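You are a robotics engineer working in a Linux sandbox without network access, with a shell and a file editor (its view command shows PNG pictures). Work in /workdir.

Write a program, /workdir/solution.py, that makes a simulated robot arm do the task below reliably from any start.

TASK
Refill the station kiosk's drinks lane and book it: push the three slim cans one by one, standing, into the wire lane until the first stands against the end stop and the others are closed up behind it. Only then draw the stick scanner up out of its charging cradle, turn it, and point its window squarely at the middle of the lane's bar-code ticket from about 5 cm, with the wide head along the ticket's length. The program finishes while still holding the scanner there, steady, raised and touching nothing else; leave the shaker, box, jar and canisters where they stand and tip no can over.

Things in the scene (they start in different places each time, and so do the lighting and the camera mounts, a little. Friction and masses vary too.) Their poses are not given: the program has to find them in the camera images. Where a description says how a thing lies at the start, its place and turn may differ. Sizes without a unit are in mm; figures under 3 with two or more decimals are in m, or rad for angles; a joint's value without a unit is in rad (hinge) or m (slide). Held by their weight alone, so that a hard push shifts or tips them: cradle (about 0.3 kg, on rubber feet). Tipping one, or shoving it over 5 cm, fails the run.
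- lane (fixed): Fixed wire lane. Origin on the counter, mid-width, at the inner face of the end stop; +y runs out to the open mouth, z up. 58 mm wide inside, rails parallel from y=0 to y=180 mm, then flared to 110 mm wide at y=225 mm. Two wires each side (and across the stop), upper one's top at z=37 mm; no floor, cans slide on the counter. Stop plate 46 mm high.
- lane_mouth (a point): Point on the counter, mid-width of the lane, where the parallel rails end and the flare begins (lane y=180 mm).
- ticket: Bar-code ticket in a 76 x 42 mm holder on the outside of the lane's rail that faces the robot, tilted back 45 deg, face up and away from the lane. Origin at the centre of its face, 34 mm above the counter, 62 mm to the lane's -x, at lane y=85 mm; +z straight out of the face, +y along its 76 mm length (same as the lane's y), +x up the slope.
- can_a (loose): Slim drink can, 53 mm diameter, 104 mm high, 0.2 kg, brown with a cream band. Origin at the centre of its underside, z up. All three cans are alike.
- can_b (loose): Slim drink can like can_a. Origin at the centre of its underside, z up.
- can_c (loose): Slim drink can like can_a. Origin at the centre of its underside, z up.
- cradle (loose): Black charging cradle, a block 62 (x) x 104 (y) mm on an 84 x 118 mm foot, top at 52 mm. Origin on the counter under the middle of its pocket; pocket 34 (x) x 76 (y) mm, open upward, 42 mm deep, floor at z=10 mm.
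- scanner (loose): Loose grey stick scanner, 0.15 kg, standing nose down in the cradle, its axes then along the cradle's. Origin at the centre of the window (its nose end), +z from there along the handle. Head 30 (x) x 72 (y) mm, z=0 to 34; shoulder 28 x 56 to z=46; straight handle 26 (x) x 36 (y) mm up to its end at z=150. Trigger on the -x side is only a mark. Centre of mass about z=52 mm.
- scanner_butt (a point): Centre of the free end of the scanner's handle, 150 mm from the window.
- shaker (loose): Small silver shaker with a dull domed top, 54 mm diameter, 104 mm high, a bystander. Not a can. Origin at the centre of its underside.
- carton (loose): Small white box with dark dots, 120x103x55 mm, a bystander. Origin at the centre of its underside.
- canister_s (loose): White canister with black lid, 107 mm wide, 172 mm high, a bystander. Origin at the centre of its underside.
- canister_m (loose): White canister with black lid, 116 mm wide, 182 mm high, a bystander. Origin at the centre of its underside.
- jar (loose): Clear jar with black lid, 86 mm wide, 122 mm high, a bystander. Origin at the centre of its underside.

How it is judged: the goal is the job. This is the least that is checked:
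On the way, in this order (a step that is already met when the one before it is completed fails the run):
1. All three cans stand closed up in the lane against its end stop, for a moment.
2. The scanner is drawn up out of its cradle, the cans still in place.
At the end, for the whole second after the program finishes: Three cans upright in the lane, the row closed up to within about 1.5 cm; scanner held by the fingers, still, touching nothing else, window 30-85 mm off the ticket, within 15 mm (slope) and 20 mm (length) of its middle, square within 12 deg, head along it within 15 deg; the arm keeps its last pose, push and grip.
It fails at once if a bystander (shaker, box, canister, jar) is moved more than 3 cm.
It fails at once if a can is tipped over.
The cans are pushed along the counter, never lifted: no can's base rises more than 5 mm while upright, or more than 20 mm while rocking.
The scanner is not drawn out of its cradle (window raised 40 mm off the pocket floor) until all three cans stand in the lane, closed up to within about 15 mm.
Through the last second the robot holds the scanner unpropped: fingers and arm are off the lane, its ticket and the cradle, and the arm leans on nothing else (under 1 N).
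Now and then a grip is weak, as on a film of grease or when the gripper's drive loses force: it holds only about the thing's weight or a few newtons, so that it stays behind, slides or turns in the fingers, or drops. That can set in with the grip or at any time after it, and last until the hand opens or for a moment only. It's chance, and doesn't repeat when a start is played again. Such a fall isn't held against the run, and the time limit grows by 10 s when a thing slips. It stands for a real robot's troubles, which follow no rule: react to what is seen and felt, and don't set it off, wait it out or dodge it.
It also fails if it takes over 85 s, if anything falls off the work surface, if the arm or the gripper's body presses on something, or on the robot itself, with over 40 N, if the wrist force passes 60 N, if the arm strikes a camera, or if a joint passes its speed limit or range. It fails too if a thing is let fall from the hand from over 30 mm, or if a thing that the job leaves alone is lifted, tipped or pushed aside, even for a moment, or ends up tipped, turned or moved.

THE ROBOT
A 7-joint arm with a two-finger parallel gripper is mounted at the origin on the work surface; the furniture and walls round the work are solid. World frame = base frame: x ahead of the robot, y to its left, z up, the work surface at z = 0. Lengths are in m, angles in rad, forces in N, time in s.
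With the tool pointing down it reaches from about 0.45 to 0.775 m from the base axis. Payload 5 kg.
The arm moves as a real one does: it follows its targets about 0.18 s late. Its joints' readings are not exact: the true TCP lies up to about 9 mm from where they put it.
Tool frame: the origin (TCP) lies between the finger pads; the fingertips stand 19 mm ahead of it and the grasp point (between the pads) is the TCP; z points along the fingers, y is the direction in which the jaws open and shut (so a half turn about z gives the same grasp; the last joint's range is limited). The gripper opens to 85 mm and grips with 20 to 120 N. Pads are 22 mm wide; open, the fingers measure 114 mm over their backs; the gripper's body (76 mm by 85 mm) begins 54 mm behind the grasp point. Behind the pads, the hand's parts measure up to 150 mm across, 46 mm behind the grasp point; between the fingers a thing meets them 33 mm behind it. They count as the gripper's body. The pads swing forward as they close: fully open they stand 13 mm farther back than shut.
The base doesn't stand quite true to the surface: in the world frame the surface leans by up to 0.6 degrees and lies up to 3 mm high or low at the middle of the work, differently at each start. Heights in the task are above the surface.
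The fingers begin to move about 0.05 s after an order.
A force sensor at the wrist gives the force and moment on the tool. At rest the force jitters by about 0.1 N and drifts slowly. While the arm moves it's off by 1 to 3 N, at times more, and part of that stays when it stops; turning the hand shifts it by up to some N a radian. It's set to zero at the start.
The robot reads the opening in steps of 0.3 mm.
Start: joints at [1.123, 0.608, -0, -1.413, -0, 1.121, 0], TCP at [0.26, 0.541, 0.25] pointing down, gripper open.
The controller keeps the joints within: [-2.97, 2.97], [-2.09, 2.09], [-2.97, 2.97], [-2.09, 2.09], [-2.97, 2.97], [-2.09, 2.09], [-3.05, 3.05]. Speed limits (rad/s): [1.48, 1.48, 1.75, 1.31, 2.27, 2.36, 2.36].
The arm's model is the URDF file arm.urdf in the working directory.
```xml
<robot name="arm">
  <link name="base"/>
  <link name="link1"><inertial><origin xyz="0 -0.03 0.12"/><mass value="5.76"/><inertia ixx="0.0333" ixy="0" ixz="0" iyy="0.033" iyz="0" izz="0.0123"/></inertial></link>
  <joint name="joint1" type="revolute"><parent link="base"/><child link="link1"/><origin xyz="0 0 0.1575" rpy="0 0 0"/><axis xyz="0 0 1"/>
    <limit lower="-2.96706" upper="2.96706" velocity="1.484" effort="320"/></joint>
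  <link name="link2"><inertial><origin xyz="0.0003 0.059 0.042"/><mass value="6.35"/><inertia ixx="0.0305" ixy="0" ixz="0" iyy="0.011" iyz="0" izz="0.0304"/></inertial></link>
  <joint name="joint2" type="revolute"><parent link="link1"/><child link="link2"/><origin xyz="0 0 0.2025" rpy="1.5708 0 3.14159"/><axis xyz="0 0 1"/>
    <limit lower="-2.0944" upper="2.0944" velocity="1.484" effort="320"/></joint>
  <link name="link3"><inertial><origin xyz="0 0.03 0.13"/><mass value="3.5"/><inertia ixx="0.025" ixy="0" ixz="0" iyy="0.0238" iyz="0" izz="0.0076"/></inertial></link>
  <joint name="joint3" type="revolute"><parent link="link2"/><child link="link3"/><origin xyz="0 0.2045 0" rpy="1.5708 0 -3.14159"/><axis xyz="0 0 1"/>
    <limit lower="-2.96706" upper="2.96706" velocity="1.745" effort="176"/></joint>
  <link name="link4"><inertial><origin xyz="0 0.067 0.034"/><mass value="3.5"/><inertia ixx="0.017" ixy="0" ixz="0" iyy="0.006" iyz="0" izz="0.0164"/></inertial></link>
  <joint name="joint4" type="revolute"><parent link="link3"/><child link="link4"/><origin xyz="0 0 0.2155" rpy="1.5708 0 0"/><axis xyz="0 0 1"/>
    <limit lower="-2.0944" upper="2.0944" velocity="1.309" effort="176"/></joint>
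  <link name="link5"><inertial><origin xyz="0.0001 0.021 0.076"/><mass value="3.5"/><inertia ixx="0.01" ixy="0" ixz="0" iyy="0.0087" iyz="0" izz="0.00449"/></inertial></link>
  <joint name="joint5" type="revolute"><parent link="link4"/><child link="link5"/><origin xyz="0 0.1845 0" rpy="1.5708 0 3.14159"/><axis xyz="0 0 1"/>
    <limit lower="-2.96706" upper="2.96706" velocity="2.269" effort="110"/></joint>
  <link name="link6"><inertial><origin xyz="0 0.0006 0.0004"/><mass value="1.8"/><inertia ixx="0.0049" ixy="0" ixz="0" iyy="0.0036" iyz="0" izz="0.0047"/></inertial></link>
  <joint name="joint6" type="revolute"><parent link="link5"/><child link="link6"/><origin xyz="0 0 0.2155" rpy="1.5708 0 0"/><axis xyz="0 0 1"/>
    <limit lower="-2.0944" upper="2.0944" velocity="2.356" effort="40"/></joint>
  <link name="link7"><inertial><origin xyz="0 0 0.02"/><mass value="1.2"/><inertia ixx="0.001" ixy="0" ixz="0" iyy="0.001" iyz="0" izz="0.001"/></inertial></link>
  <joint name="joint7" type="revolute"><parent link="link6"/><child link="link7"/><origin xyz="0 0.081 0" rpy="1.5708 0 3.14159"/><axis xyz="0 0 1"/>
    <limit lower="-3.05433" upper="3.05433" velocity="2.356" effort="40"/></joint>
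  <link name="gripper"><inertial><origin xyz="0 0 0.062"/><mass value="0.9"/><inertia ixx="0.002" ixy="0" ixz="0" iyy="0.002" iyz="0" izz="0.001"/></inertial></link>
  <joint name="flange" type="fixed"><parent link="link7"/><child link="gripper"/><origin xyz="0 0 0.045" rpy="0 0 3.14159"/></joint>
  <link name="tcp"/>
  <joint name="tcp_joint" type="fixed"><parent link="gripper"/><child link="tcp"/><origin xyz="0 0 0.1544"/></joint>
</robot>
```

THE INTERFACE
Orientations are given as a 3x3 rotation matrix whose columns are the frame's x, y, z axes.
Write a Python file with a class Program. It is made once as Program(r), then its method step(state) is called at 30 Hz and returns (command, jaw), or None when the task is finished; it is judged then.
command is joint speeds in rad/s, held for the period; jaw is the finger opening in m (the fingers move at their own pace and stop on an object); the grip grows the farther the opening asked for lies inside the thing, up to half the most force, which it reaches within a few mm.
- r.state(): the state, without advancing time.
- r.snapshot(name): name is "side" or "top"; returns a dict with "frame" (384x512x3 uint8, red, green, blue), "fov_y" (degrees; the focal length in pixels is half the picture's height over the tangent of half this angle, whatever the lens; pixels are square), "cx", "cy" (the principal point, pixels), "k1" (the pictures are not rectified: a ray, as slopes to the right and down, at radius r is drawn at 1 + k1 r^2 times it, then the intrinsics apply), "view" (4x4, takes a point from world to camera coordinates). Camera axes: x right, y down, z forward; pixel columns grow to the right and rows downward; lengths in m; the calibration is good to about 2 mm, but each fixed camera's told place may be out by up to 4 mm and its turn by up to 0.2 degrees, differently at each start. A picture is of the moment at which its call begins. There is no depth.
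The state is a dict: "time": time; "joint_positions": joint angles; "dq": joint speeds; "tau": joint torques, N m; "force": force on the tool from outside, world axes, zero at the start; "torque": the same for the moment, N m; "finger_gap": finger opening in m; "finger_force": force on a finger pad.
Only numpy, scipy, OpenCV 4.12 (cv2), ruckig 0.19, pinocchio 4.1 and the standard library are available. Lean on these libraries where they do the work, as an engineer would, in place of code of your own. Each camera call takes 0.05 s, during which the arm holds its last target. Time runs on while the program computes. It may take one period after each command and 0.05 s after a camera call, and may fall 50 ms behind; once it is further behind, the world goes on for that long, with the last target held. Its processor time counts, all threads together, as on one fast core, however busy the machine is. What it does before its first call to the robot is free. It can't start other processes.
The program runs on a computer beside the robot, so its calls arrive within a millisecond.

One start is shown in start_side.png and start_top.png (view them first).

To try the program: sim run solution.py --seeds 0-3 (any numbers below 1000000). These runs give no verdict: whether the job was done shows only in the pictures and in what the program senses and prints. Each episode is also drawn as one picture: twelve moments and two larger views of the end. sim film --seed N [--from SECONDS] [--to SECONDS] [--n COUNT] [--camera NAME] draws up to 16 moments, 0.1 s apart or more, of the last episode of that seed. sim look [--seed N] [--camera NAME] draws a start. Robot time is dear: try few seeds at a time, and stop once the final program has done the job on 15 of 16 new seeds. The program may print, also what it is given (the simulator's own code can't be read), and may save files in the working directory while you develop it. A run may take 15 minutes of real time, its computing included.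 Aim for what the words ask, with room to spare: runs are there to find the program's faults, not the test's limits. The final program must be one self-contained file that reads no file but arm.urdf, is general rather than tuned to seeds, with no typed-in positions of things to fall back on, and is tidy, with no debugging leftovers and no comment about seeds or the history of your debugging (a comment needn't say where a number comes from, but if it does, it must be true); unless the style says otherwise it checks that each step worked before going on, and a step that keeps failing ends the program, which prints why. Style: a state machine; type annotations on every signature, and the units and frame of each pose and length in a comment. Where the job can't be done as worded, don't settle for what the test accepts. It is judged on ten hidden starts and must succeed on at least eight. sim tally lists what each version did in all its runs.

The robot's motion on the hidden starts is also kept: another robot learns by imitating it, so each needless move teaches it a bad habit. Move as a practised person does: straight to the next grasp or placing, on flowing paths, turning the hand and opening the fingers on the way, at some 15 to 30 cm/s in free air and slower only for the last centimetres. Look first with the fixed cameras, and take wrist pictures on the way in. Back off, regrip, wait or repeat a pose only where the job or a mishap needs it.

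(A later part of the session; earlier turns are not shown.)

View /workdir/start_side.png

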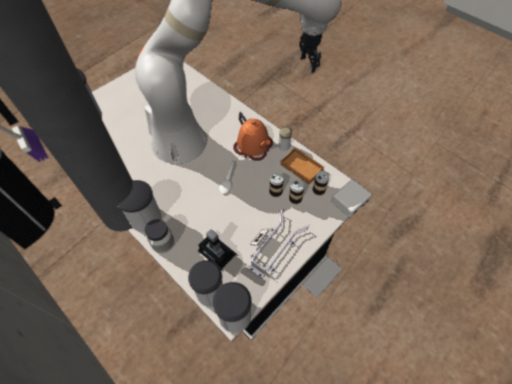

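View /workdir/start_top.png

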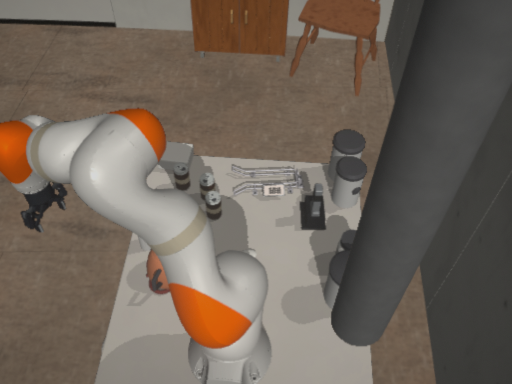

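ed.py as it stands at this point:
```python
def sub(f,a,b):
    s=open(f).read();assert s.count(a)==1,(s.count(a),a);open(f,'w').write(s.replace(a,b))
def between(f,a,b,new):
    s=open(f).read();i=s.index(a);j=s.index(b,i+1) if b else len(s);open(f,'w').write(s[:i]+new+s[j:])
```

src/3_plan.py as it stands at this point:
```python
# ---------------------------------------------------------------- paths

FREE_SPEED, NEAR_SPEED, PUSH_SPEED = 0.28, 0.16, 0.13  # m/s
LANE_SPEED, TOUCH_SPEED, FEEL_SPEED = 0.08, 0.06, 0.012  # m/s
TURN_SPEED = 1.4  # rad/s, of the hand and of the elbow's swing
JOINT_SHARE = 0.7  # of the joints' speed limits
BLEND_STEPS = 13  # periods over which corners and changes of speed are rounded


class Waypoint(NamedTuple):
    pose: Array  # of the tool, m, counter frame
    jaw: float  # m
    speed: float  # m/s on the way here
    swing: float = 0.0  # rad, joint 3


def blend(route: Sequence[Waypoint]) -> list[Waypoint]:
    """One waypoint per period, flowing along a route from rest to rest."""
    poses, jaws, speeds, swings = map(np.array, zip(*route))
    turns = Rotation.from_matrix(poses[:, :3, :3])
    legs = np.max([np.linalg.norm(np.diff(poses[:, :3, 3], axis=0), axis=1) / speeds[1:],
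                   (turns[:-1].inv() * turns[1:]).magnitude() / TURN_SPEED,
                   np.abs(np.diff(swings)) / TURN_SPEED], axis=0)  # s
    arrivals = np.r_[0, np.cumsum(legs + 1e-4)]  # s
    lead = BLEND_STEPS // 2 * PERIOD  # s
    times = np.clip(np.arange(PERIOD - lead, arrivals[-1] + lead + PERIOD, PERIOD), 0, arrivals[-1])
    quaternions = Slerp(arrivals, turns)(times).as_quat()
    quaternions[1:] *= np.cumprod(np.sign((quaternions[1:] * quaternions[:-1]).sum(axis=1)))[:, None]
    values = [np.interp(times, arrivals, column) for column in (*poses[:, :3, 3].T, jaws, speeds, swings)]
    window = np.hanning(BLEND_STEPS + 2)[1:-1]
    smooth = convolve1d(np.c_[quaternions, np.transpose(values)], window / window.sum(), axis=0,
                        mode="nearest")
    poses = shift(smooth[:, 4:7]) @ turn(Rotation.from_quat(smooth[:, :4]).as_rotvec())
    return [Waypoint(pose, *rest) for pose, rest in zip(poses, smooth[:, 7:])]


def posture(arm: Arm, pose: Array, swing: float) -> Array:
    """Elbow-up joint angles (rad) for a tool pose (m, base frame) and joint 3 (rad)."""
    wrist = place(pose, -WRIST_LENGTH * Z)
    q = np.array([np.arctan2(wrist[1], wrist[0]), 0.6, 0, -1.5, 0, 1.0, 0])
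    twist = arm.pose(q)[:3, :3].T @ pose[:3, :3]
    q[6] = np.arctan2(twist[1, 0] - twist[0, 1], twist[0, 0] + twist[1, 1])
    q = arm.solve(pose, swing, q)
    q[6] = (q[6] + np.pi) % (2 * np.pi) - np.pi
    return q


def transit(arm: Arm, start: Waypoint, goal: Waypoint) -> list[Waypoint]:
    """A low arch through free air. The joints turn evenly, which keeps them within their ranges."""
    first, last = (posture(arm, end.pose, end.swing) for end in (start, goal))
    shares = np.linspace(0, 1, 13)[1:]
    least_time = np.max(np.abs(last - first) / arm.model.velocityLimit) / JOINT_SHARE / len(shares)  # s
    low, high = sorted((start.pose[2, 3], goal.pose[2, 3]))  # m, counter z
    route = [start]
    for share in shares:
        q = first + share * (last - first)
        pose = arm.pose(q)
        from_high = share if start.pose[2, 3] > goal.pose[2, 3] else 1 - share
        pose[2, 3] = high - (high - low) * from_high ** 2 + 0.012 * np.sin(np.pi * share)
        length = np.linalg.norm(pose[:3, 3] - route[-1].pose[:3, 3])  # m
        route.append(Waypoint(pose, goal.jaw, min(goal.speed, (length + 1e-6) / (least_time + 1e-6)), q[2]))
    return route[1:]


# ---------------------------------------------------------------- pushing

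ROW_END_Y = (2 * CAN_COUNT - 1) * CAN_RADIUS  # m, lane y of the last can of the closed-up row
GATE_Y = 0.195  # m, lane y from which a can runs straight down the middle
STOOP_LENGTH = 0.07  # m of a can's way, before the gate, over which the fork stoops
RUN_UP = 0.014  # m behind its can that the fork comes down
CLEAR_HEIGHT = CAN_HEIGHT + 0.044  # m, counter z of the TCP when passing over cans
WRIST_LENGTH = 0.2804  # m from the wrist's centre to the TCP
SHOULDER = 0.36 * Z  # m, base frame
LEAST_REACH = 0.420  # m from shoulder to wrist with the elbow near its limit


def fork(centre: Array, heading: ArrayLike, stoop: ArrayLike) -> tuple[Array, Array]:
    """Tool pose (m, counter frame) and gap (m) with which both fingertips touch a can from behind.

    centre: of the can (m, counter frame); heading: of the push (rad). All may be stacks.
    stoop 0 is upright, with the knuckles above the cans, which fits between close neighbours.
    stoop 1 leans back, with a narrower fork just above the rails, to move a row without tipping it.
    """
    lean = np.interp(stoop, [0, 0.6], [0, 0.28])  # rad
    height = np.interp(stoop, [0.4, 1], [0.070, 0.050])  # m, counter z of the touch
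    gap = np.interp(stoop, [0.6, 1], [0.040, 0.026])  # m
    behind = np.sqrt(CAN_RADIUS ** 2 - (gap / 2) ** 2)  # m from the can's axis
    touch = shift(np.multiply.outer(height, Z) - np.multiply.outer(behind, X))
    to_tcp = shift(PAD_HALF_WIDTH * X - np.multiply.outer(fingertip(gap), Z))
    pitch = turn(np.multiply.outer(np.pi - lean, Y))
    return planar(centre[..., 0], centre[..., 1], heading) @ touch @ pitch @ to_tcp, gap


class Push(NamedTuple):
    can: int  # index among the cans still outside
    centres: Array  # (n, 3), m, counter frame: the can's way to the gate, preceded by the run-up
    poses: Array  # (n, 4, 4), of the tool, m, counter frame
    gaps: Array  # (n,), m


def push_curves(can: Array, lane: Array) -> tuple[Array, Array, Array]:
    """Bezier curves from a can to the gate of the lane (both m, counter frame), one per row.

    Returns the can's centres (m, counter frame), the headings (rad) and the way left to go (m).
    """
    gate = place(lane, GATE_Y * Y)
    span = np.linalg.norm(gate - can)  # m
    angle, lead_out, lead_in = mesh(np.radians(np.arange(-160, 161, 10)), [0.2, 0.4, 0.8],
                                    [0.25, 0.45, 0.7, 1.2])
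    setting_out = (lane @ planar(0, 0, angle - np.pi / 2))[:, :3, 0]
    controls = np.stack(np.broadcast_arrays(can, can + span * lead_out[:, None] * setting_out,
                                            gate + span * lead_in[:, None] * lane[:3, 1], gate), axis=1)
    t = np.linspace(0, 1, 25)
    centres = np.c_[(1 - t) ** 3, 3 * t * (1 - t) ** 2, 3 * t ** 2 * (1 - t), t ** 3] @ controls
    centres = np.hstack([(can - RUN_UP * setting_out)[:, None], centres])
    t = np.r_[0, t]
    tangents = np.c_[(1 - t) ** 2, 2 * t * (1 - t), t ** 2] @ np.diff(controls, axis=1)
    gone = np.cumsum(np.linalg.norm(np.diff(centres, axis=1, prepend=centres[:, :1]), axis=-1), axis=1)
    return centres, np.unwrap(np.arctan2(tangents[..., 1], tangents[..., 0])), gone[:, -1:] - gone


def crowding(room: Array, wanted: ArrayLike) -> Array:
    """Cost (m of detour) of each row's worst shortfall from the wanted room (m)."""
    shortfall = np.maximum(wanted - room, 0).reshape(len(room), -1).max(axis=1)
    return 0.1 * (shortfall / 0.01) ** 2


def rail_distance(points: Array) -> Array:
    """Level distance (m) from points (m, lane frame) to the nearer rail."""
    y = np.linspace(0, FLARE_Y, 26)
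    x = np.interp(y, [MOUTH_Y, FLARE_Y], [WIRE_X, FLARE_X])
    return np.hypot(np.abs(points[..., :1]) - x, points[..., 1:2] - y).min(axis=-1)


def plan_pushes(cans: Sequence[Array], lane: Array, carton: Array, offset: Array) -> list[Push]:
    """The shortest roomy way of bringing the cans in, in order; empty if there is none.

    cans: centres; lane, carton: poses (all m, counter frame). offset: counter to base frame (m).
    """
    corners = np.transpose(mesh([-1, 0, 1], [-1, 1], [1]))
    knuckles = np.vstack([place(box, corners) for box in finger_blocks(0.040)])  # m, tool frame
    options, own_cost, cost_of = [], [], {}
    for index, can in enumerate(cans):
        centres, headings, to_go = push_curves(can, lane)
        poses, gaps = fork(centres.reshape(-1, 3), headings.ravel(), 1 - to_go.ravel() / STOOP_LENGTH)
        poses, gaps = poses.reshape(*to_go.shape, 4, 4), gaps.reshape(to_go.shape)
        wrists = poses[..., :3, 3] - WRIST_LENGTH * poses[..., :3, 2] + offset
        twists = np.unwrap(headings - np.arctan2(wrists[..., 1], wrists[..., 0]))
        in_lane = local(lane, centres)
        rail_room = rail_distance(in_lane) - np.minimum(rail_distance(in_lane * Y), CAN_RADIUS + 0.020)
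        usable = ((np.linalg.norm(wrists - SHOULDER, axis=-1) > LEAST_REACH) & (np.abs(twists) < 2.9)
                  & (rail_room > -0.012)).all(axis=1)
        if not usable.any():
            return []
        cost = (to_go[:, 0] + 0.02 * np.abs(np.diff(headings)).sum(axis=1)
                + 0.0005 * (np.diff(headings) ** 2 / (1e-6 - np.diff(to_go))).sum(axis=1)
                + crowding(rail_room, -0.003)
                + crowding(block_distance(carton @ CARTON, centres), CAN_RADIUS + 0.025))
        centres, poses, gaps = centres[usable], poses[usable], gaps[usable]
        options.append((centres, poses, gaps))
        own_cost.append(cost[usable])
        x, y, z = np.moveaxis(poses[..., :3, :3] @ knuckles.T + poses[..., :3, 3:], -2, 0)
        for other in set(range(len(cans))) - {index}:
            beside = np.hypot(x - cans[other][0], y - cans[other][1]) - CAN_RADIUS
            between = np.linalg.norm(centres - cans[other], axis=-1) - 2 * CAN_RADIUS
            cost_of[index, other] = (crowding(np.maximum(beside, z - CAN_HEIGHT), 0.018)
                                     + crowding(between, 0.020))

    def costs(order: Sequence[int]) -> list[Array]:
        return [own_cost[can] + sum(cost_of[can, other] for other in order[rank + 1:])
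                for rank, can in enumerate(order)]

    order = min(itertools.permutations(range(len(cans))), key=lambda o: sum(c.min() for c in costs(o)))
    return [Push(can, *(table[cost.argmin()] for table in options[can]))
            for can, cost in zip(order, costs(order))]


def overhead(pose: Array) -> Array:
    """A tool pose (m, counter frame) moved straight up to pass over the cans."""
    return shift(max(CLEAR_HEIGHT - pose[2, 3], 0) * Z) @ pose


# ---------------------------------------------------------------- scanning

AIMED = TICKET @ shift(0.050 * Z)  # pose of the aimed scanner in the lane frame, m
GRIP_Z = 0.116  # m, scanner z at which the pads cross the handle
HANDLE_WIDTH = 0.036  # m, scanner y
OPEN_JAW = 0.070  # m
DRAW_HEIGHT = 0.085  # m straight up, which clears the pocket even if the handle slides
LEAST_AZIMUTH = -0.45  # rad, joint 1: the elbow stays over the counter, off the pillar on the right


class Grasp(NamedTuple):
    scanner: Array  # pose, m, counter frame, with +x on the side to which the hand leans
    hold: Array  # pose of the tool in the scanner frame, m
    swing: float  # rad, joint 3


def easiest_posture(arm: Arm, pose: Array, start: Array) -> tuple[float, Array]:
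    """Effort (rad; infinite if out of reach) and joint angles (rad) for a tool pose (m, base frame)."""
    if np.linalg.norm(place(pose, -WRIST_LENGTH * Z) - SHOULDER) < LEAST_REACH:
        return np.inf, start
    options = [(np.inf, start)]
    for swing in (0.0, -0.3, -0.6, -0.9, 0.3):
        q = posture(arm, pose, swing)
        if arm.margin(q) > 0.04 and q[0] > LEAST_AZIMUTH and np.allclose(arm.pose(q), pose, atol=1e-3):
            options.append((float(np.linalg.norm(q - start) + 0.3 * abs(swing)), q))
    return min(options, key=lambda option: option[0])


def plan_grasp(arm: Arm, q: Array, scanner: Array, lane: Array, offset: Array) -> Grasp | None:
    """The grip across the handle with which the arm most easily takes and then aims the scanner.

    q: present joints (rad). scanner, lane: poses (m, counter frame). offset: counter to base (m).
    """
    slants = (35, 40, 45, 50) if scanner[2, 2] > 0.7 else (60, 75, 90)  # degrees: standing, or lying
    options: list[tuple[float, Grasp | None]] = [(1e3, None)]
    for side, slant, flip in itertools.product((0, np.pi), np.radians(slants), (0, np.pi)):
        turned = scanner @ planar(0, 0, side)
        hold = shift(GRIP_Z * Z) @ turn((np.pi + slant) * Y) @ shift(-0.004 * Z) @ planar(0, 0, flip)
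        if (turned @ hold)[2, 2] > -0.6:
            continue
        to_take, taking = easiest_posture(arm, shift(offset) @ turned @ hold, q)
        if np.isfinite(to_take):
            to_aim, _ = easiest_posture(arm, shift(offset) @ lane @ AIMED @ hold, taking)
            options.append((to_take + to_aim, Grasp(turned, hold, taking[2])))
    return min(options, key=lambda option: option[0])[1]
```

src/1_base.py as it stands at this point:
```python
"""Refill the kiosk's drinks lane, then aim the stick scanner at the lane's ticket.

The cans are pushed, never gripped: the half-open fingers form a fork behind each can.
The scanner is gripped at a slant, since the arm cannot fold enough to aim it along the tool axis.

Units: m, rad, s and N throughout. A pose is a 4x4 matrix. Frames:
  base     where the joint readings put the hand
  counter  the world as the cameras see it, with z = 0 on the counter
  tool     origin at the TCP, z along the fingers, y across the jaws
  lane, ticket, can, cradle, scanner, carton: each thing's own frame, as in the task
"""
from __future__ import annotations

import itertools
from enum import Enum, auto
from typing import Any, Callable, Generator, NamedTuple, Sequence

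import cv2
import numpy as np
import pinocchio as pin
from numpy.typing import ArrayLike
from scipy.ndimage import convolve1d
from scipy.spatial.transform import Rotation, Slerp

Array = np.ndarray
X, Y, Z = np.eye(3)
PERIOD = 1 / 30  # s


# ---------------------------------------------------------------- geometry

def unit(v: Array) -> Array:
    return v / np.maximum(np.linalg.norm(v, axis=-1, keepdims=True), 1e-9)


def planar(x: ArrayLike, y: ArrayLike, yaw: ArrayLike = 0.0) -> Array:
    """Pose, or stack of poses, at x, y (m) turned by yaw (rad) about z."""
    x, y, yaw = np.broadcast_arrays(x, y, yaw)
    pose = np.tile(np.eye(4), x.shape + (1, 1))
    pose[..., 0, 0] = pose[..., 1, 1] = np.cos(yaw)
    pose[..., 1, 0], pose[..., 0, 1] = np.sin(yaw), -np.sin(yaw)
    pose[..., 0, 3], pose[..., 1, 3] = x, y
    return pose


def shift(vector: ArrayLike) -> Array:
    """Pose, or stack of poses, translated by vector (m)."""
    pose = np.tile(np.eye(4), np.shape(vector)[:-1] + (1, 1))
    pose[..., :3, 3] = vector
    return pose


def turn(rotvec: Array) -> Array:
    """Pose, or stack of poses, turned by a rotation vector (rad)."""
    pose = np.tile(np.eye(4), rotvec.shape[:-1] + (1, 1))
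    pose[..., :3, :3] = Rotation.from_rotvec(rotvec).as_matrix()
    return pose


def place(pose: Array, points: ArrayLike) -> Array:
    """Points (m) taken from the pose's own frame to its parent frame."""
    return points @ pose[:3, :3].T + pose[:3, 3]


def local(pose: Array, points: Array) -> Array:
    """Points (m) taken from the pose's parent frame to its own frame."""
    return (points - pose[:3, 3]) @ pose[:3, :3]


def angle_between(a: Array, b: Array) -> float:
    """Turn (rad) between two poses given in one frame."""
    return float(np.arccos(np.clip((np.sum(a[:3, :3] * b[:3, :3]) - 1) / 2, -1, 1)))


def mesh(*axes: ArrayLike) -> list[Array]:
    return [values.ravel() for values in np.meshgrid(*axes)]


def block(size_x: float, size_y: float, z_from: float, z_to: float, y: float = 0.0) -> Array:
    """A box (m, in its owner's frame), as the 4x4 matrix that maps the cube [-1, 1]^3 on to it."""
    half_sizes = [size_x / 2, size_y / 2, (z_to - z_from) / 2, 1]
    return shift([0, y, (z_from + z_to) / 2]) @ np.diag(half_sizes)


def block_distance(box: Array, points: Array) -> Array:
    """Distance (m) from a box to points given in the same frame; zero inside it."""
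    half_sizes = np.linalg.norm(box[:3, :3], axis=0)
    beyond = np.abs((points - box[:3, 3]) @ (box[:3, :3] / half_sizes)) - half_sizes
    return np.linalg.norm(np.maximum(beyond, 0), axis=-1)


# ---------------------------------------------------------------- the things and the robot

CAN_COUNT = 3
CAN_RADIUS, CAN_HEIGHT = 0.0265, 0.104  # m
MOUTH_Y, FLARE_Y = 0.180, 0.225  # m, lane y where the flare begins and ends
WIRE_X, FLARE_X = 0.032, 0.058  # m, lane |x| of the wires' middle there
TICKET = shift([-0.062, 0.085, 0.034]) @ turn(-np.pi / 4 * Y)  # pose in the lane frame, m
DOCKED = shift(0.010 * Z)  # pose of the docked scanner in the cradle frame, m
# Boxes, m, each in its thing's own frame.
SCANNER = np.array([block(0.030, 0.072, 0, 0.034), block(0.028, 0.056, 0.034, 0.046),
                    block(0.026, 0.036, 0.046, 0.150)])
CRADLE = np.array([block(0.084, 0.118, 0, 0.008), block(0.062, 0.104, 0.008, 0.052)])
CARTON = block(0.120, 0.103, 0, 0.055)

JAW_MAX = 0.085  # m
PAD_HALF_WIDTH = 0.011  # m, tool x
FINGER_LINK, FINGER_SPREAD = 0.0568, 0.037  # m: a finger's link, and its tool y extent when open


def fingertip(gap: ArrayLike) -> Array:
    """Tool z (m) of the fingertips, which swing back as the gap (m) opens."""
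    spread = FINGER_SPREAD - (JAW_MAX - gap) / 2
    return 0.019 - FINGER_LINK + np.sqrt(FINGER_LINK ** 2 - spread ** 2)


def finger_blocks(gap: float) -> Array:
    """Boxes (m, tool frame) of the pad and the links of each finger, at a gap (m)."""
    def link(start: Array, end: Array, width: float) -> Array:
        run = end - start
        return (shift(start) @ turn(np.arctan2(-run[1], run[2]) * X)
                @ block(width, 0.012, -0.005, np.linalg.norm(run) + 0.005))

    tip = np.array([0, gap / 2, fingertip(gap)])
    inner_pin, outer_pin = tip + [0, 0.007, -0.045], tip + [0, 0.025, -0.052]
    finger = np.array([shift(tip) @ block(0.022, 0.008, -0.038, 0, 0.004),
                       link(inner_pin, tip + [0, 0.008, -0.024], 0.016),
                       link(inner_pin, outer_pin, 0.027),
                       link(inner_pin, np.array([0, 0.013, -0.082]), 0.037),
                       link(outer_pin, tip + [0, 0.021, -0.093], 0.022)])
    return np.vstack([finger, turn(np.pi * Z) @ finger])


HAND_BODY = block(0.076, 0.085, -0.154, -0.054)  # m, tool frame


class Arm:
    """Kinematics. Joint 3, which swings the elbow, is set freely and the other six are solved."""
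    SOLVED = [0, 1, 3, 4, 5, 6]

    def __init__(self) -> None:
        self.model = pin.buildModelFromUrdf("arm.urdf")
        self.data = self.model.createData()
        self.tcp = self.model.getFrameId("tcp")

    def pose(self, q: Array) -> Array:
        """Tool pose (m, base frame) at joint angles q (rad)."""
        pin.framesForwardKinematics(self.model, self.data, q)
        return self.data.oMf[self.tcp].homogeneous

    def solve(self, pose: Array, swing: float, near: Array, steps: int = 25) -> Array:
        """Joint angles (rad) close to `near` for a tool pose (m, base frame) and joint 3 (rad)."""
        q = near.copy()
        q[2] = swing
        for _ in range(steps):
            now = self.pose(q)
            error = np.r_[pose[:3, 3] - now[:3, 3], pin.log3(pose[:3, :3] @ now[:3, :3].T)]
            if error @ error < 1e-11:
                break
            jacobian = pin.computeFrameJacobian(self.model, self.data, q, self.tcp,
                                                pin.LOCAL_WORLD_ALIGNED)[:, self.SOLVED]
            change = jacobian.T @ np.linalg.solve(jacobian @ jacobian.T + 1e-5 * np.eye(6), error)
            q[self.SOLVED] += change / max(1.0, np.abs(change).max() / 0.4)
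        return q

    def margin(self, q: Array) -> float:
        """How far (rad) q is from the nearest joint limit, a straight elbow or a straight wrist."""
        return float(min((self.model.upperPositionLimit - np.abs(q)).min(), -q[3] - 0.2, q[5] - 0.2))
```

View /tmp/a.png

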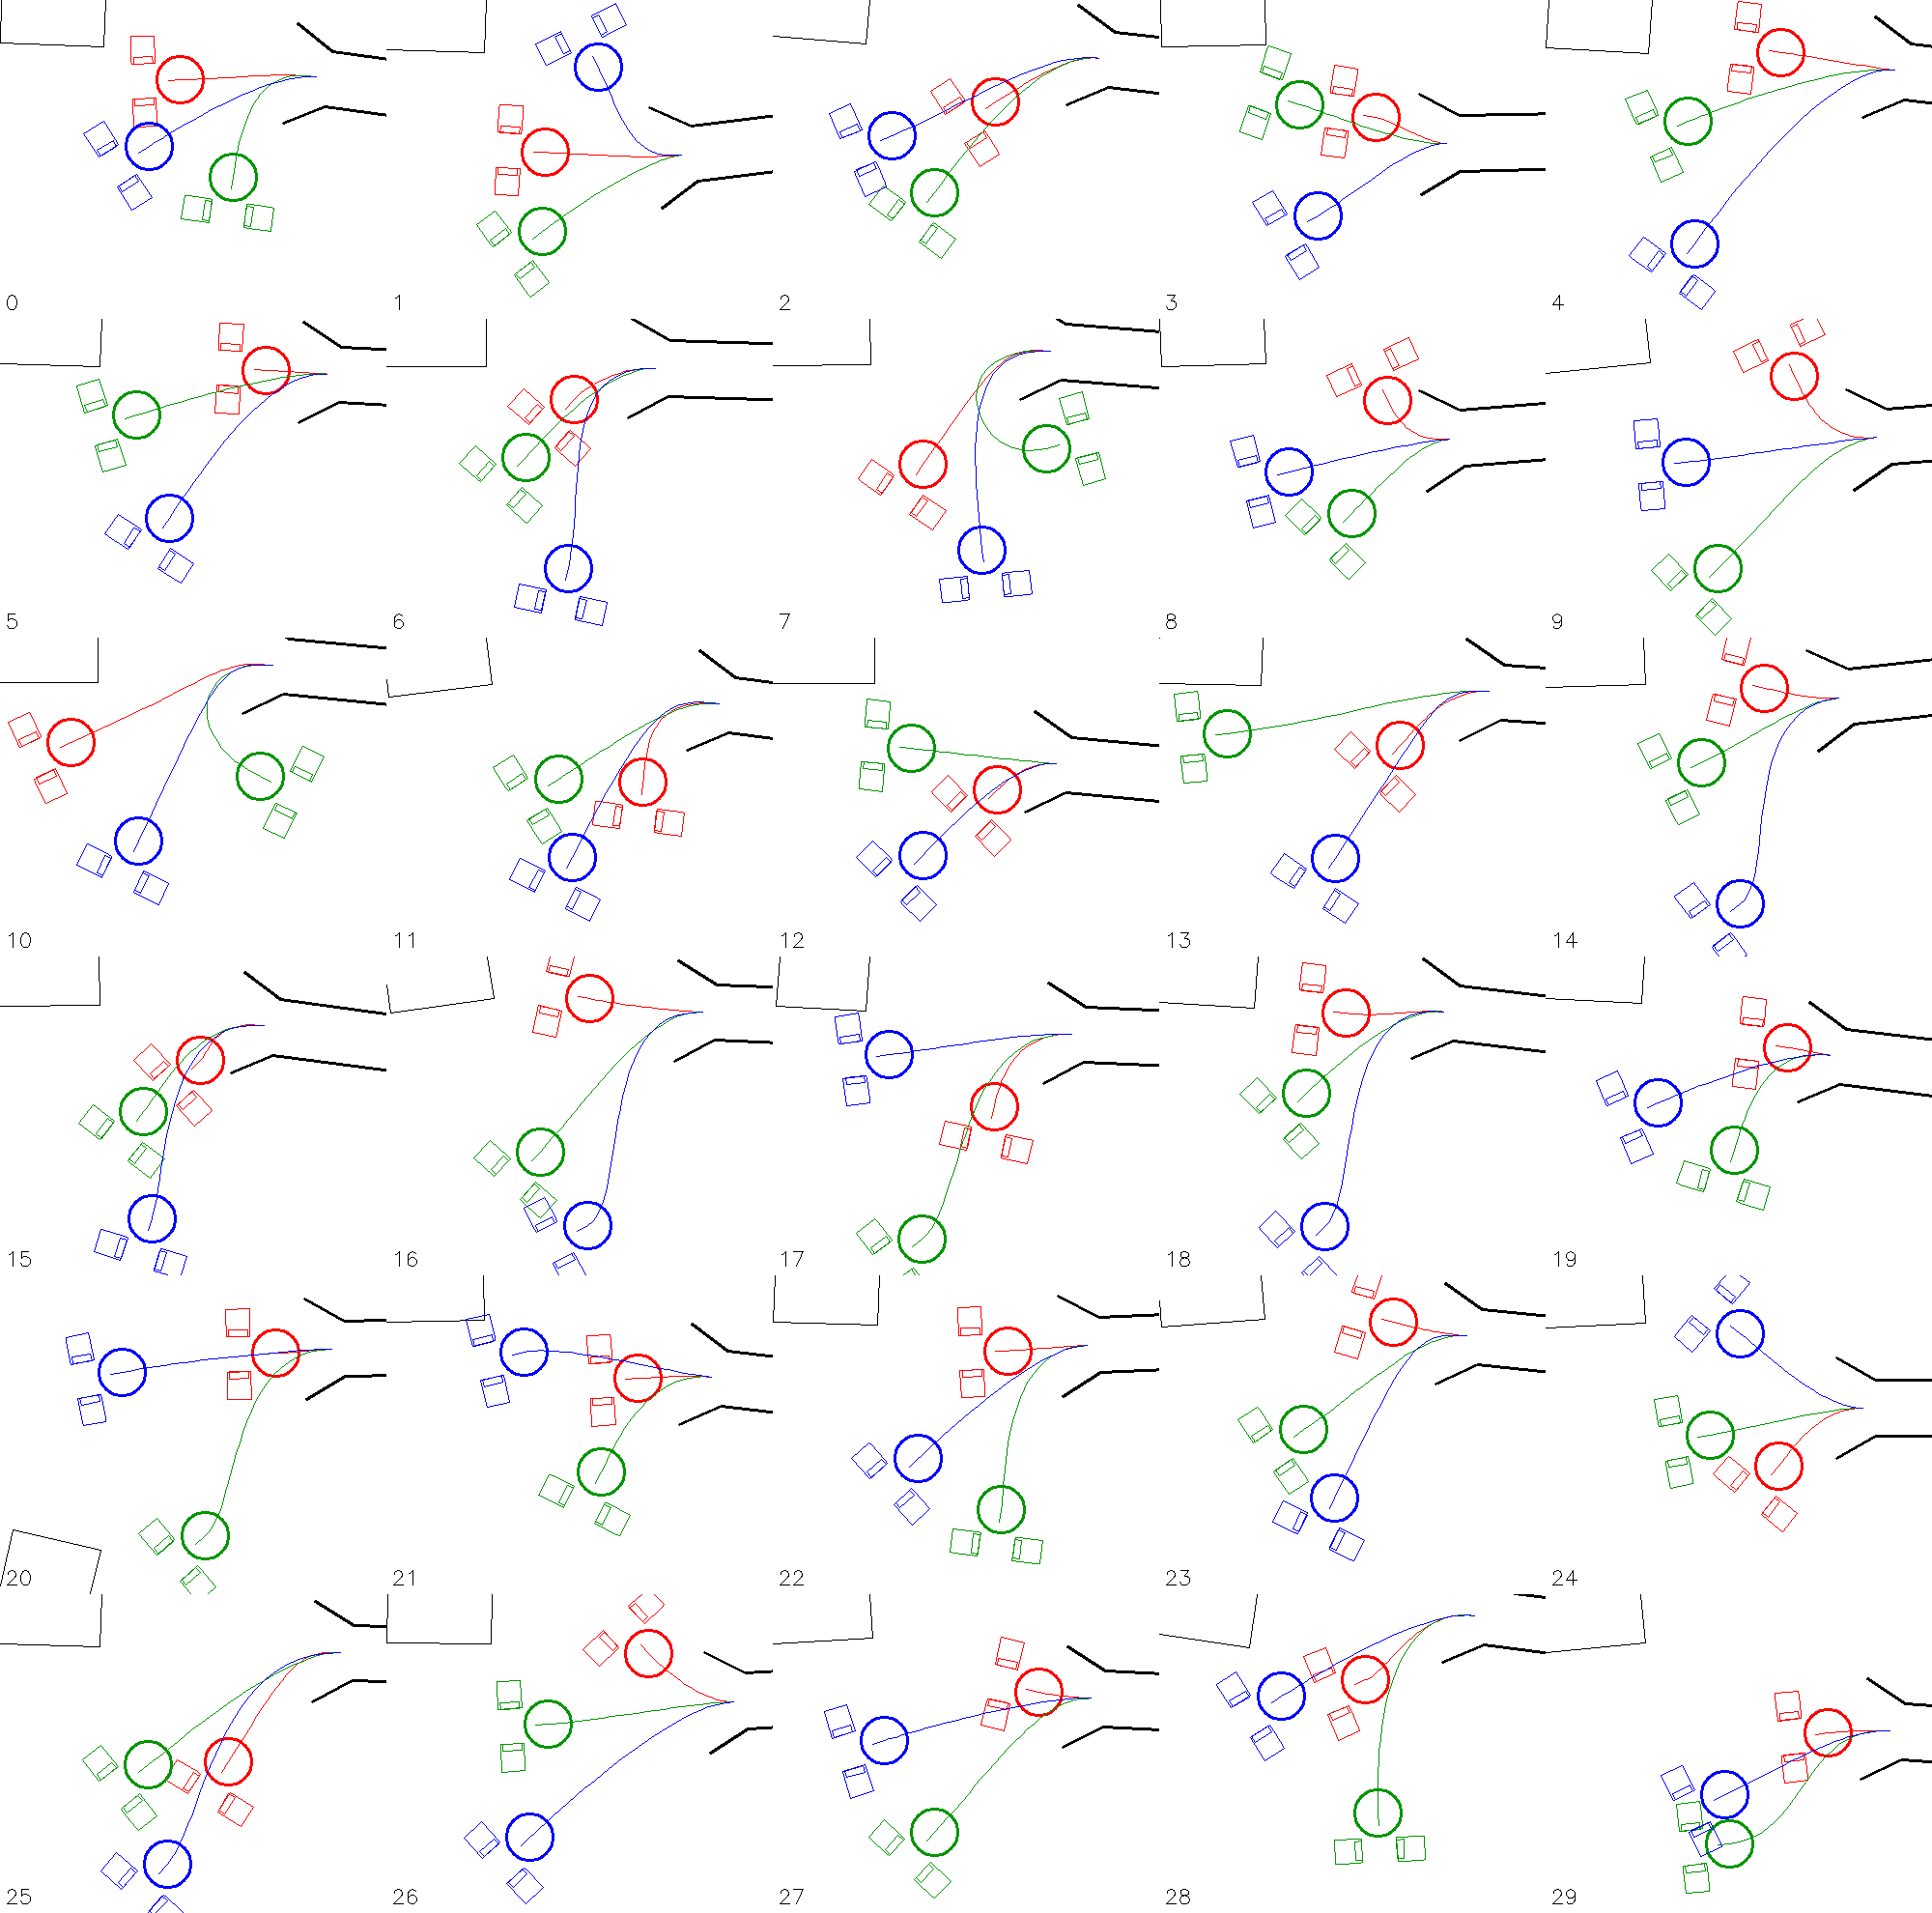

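```bash
cd /workdir; python - <<'E'
from ed import *
f='src/3_plan.py'
sub(f,"corners = np.transpose(mesh([-1, 0, 1], [-1, 1], [1]))","corners = np.transpose(mesh([-1, 1], [-1, 1], [-1, 1]))")
sub(f,'''        twists = np.unwrap(headings - np.arctan2(wrists[..., 1], wrists[..., 0]))
''','')
sub(f,'''& (np.abs(twists) < 2.9)
                  & (rail_room > -0.012)).all(axis=1)
''','''& (rail_room > -0.012)).all(axis=1)
        usable &= within_twist(poses) | within_twist(poses @ HALF_TURN)
''')
sub(f,'def plan_pushes','''def within_twist(poses: Array) -> Array:
    """Whether the last joint can follow each run of downward tool poses (m, counter frame)."""
    twists = np.angle((poses[..., 0, 0] + 1j * poses[..., 1, 0]) / (poses[..., 0, 3] + 1j * poses[..., 1, 3]))
    return (np.abs(np.unwrap(twists)) < 2.9).all(axis=-1)


def plan_pushes''')
sub(f,"options.append((float(np.linalg.norm(q - start) + 0.3 * abs(swing)), q))","""strain = 0.3 * abs(swing) + 8 * max(0.12 - arm.margin(q), 0)
            options.append((float(np.linalg.norm(q - start)) + strain, q))""")
sub('src/1_base.py','def place(','HALF_TURN = planar(0, 0, np.pi)\n\n\ndef place(')
sub('src/1_base.py','turn(np.pi * Z) @ finger','HALF_TURN @ finger')
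E
cat > src/4_prog.py <<'E'
# ---------------------------------------------------------------- the state machine

class Step(Enum):
    SURVEY = auto()
    PUSH = auto()
    CHECK_ROW = auto()
    TAKE = auto()
    AIM = auto()
    DONE = auto()


class GiveUp(Exception):
    """The job cannot go on; the message says why."""


Command = tuple[Array, float]  # joint speeds (rad/s) and finger opening (m)
Action = Generator[Command, None, Step]  # a step's commands, then the step that follows


class Program:
    def __init__(self, r: Any) -> None:
        cv2.setNumThreads(1)
        self.robot, self.arm = r, Arm()
        self.state = r.state()
        self.q = np.array(self.state["joint_positions"])
        self.offset = np.zeros(3); self.applied = np.zeros(3)
        self.action = self.run()

    def step(self, state):
        self.state = state
        return next(self.action, None)

    def run(self):
        actions = {Step.SURVEY: self.survey, Step.PUSH: self.push, Step.CHECK_ROW: self.check_row, Step.TAKE: self.take, Step.AIM: self.aim}
        step = Step.SURVEY
        try:
            while step is not Step.DONE:
                print(f"{self.state['time']:5.1f} s  {step.name}")
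                step = yield from actions[step]()
        except GiveUp as reason:
            print(f"Giving up in {step.name}: {reason}")

    def command(self, point):
        self.at = point
        self.applied += np.clip(0.25 * (self.offset - self.applied), -0.001, 0.001)
        q = self.arm.solve(shift(self.applied) @ point.pose, point.swing, self.q)
        limits = self.arm.model.upperPositionLimit - 0.015
        speeds = (np.clip(q, -limits, limits) - self.q) / PERIOD
        speeds /= max(1.0, np.max(np.abs(speeds) / self.arm.model.velocityLimit) / 0.85)
        self.q = self.q + speeds * PERIOD
        return speeds, float(point.jaw)

    def follow(self, route, until=lambda: False):
        for point in blend([self.at, *route]):
            if until():
                self.at = self.at._replace(pose=shift(-self.applied) @ self.arm.pose(self.state["joint_positions"]))
                return True
            if np.linalg.norm(self.state["force"]) > 25:
                raise GiveUp("bump")
            yield self.command(point)
        return False

    def hold(self, seconds):
        for _ in range(round(seconds / PERIOD)):
            yield self.command(self.at)

    def hand(self):
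        return shift(-self.offset) @ self.arm.pose(self.state["joint_positions"])

    def look(self, name):
        self.state = self.robot.state()
        return View(self.robot.snapshot(name), self.corrections[name])

    def survey(self):
        shots = {name: self.robot.snapshot(name) for name in ("side", "top")}
        views = [View(shot, np.zeros(3)) for shot in shots.values()]
        cradle = find_cradle(views)
        seen = [refine([view], dock_model, cradle.pose, flat(0.003, 0.03)).pose[:3, 3] for view in views]
        parallax = np.subtract(*[(view.eye - seen[0]) / view.eye[2] for view in views])
        height = (seen[1] - seen[0]) @ parallax / (parallax @ parallax)
        rest = seen[1] - seen[0] - height * parallax
        self.corrections = {"side": rest / 2 - height * Z, "top": -rest / 2 - height * Z}
        views = side, top = [View(shot, self.corrections[name]) for name, shot in shots.items()]
        self.cradle = refine(views, dock_model, cradle.pose, flat(0.003, 0.03)).pose
        self.lane = refine([side], lane_model, find_lane(side, top).pose, flat(0.0007)).pose
        self.carton = find_carton(views, self.lane).pose
        self.cans = [fit.pose[:3, 3] for fit in find_cans(side)]
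        hand = find_hand(views, self.hand(), self.state["finger_gap"])
        off = (self.hand() - hand.pose)[:3, 3]; print('start offset', off*1e3)
        self.offset = off * Z
        self.applied = self.offset.copy()
        self.at = Waypoint(self.hand(), JAW_MAX, FREE_SPEED)
        self.pushes = plan_pushes(self.cans, self.lane, self.carton, self.offset)
        yield self.command(self.at)
        return Step.PUSH

    def can_in_fork(self):
        hand, gap = self.hand(), min(self.state["finger_gap"], 0.05)
        forward = np.sign(hand[:3, 0] @ -self.lane[:3, 1])
        touch = place(hand, forward * PAD_HALF_WIDTH * X + fingertip(gap) * Z)
        return (touch + np.sqrt(CAN_RADIUS ** 2 - gap ** 2 / 4) * forward * unit(hand[:3, 0] * (X + Y))) * (X + Y)

    def push(self):
        push = self.pushes.pop(0)
        poses = push.poses if within_twist(push.poses) else push.poses @ HALF_TURN
        route = transit(self.arm, self.leaving[-1] if hasattr(self,'leaving') else self.at, Waypoint(overhead(poses[0]), push.gaps[0], FREE_SPEED))
        route = getattr(self,'leaving',[]) + route
        gone = np.cumsum(np.linalg.norm(np.diff(push.centres, axis=0), axis=1))
        speeds = np.minimum(np.interp(gone, [0.02, 0.04], [TOUCH_SPEED, PUSH_SPEED]), np.interp(gone[-1] - gone, [0.04, 0.08], [LANE_SPEED, PUSH_SPEED]))
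        route += list(map(Waypoint, poses, push.gaps, np.r_[NEAR_SPEED, speeds]))
        def at(y, speed):
            return Waypoint(shift((y - GATE_Y) * self.lane[:3, 1]) @ poses[-1], push.gaps[-1], speed)
        route.append(at(ROW_END_Y + 0.004, LANE_SPEED))
        if not self.pushes:
            route.append(at(ROW_END_Y - 0.006, FEEL_SPEED))
        looked = False; drag = []
        def watch():
            nonlocal looked
            c = self.can_in_fork(); x, y, _ = local(self.lane, c)
            if self.hand()[2, 3] > 0.095 or abs(x) > 0.03: return False
            if not looked and y < 0.225:
                looked = True
                view = self.look("side"); c = self.can_in_fork()
                fit = refine([view], can_model, shift(c), flat(0.004), 5)
                err = c - fit.pose[:3, 3]; print('gate', fit.score, err*1e3)
                self.offset = self.offset + self.lane[:3, 0] * (err @ self.lane[:3, 0])
            f = self.state["force"] @ self.lane[:3, 1]
            if y > ROW_END_Y + 0.005: drag.append(f); return False
            return f > np.median(drag[-8:]) + 4
        print('stopped', (yield from self.follow(route, watch)))
        back = at(ROW_END_Y + 0.02, NEAR_SPEED)
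        self.leaving = [back._replace(pose=shift(0.015*Z) @ back.pose), back._replace(pose=overhead(back.pose), speed=FREE_SPEED)]
        return Step.CHECK_ROW

    def check_row(self):
        yield from self.hold(0.1)
        view = self.look("side"); c = self.can_in_fork()
        fits = [refine([view], can_model, shift(c + k * 2 * -CAN_RADIUS * self.lane[:3, 1]), flat(0.003)) for k in range(3 - len(self.pushes))]
        err = c - fits[0].pose[:3, 3]
        print('row', [(round(f.score,2), local(self.lane, f.pose[:3, 3])[:2]*1e3) for f in fits], 'err', err*1e3)
        self.offset = self.offset + self.lane[:3, 1] * (err @ self.lane[:3, 1]); print('offset', self.offset*1e3)
        return Step.PUSH if self.pushes else Step.TAKE

    def take(self):
        self.grasp = g = plan_grasp(self.arm, self.q, self.cradle @ DOCKED, self.lane, self.offset)
        pose = g.scanner @ g.hold
        route = self.leaving + transit(self.arm, self.leaving[-1], Waypoint(shift(0.055 * Z) @ pose @ shift(-0.025 * Z), OPEN_JAW, FREE_SPEED, g.swing))
        yield from self.follow(route + [Waypoint(pose, OPEN_JAW, NEAR_SPEED, g.swing)])
        yield from self.hold(0.1)
        self.look("side"); self.look("top")
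        self.at = self.at._replace(jaw=0.0)
        yield from self.hold(0.7)
        return Step.AIM

    def aim(self):
        up = self.at._replace(pose=shift(DRAW_HEIGHT * Z) @ self.at.pose, speed=NEAR_SPEED)
        pose = self.lane @ AIMED @ self.grasp.hold
        _, q = easiest_posture(self.arm, shift(self.offset) @ pose, self.q)
        yield from self.follow([up] + transit(self.arm, up, Waypoint(pose, 0.0, 0.2, q[2])))
        yield from self.hold(0.3)
        self.look("side"); self.look("top")
        yield from self.hold(0.2)
        print(self.state['finger_gap'], self.state['finger_force'])
        return Step.DONE
E
cat > src/dev.py <<'E'


import pickle
np.set_printoptions(precision=1, suppress=True, linewidth=200)
_P = Program
class Spy:
    def __init__(s, r): s.r = r; s.shots = []
    def state(s): return s.r.state()
    def snapshot(s, n):
        st = s.r.state(); x = s.r.snapshot(n); s.shots.append((n, st, x, dict((k, v) for k, v in vars(s.p).items() if isinstance(v, np.ndarray)))); return x
class Program(_P):
    def __init__(s, r):
        s.spy = Spy(r); s.spy.p = s; s.log = []; super().__init__(s.spy)
    def step(s, st):
        try: c = super().step(st)
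        except Exception:
            import traceback; print(traceback.format_exc()); c = None
        s.log.append((st, s.q.copy(), c))
        if c is None:
            d = {k: v for k, v in vars(s).items() if isinstance(v, (np.ndarray, dict))}
            if getattr(s, 'grasp', None): d['grasp'] = tuple(s.grasp)
            f = 'data/r_%d.pkl' % int(abs(s.spy.shots[0][2]['view'][0][3]) * 1e7)
            pickle.dump(dict(log=s.log, shots=s.spy.shots, **d), open(f, 'wb')); print('%.1f' % st['time'], f)
        return c
E
cat > go.sh <<'E'
#!/bin/bash
# usage: go.sh seeds [extra.py]
cd /workdir; cat src/[1234]*.py > solution.py; cp solution.py lib.py; cat solution.py $2 src/dev.py > dev.py
sim run dev.py --seeds $1 > /tmp/out.txt; cat /tmp/out.txt
awk '/^seed/{s=$2;sub(":","",s)} /data\/r_/{print "mv "$2" data/run"s".pkl"}' /tmp/out.txt | sh
E
chmod +x go.sh; time bash go.sh 5
```

```text
seed 5: ran (25.12 s, 0.48 s of it while the program computed)
  peaks (forces smoothed over 0.04 s; joint_speed as a share of its limit): {'wrist_N': 23.79, 'joint_speed': 0.56}
  printed:
      0.0 s  SURVEY
    start offset [ 7.1  6.  -2.5]
      0.6 s  PUSH
    gate 0.5460963249206543 [ 8. -5.  0.]
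    stopped False
      5.7 s  CHECK_ROW
    row [(0.43, array([ -1.3, 141.9]))] err [ 1.1 -4.5  0. ]
    offset [ 8.  -4.9 -2.5]
      5.8 s  PUSH
    gate 0.4296606183052063 [ 1.5 -0.5  0. ]
    stopped False
     11.1 s  CHECK_ROW
    row [(0.24, array([  3.5, 143. ])), (0.42, array([-1.1, 84.1]))] err [-3.8 -5.3  0. ]
    offset [  9.2 -10.4  -2.5]
     11.2 s  PUSH
    gate 0.29669103026390076 [-12.    1.3   0. ]
    stopped True
     16.9 s  CHECK_ROW
    row [(0.28, array([ -3.5, 132.6])), (0.31, array([11.4, 82.6])), (0.23, array([-0.4, 25.2]))] err [4.9 4.5 0. ]
    offset [-2.5 -5.  -2.5]
     17.0 s  TAKE
     21.2 s  AIM
    0.03538 54.944908618927
    23.8 data/r_3308260.pkl
seed 5 drawn, picture: /workdir/pics/film_41_5.png
1 run

real	0m32.685s
user	0m0.042s
sys	0m0.013s
```

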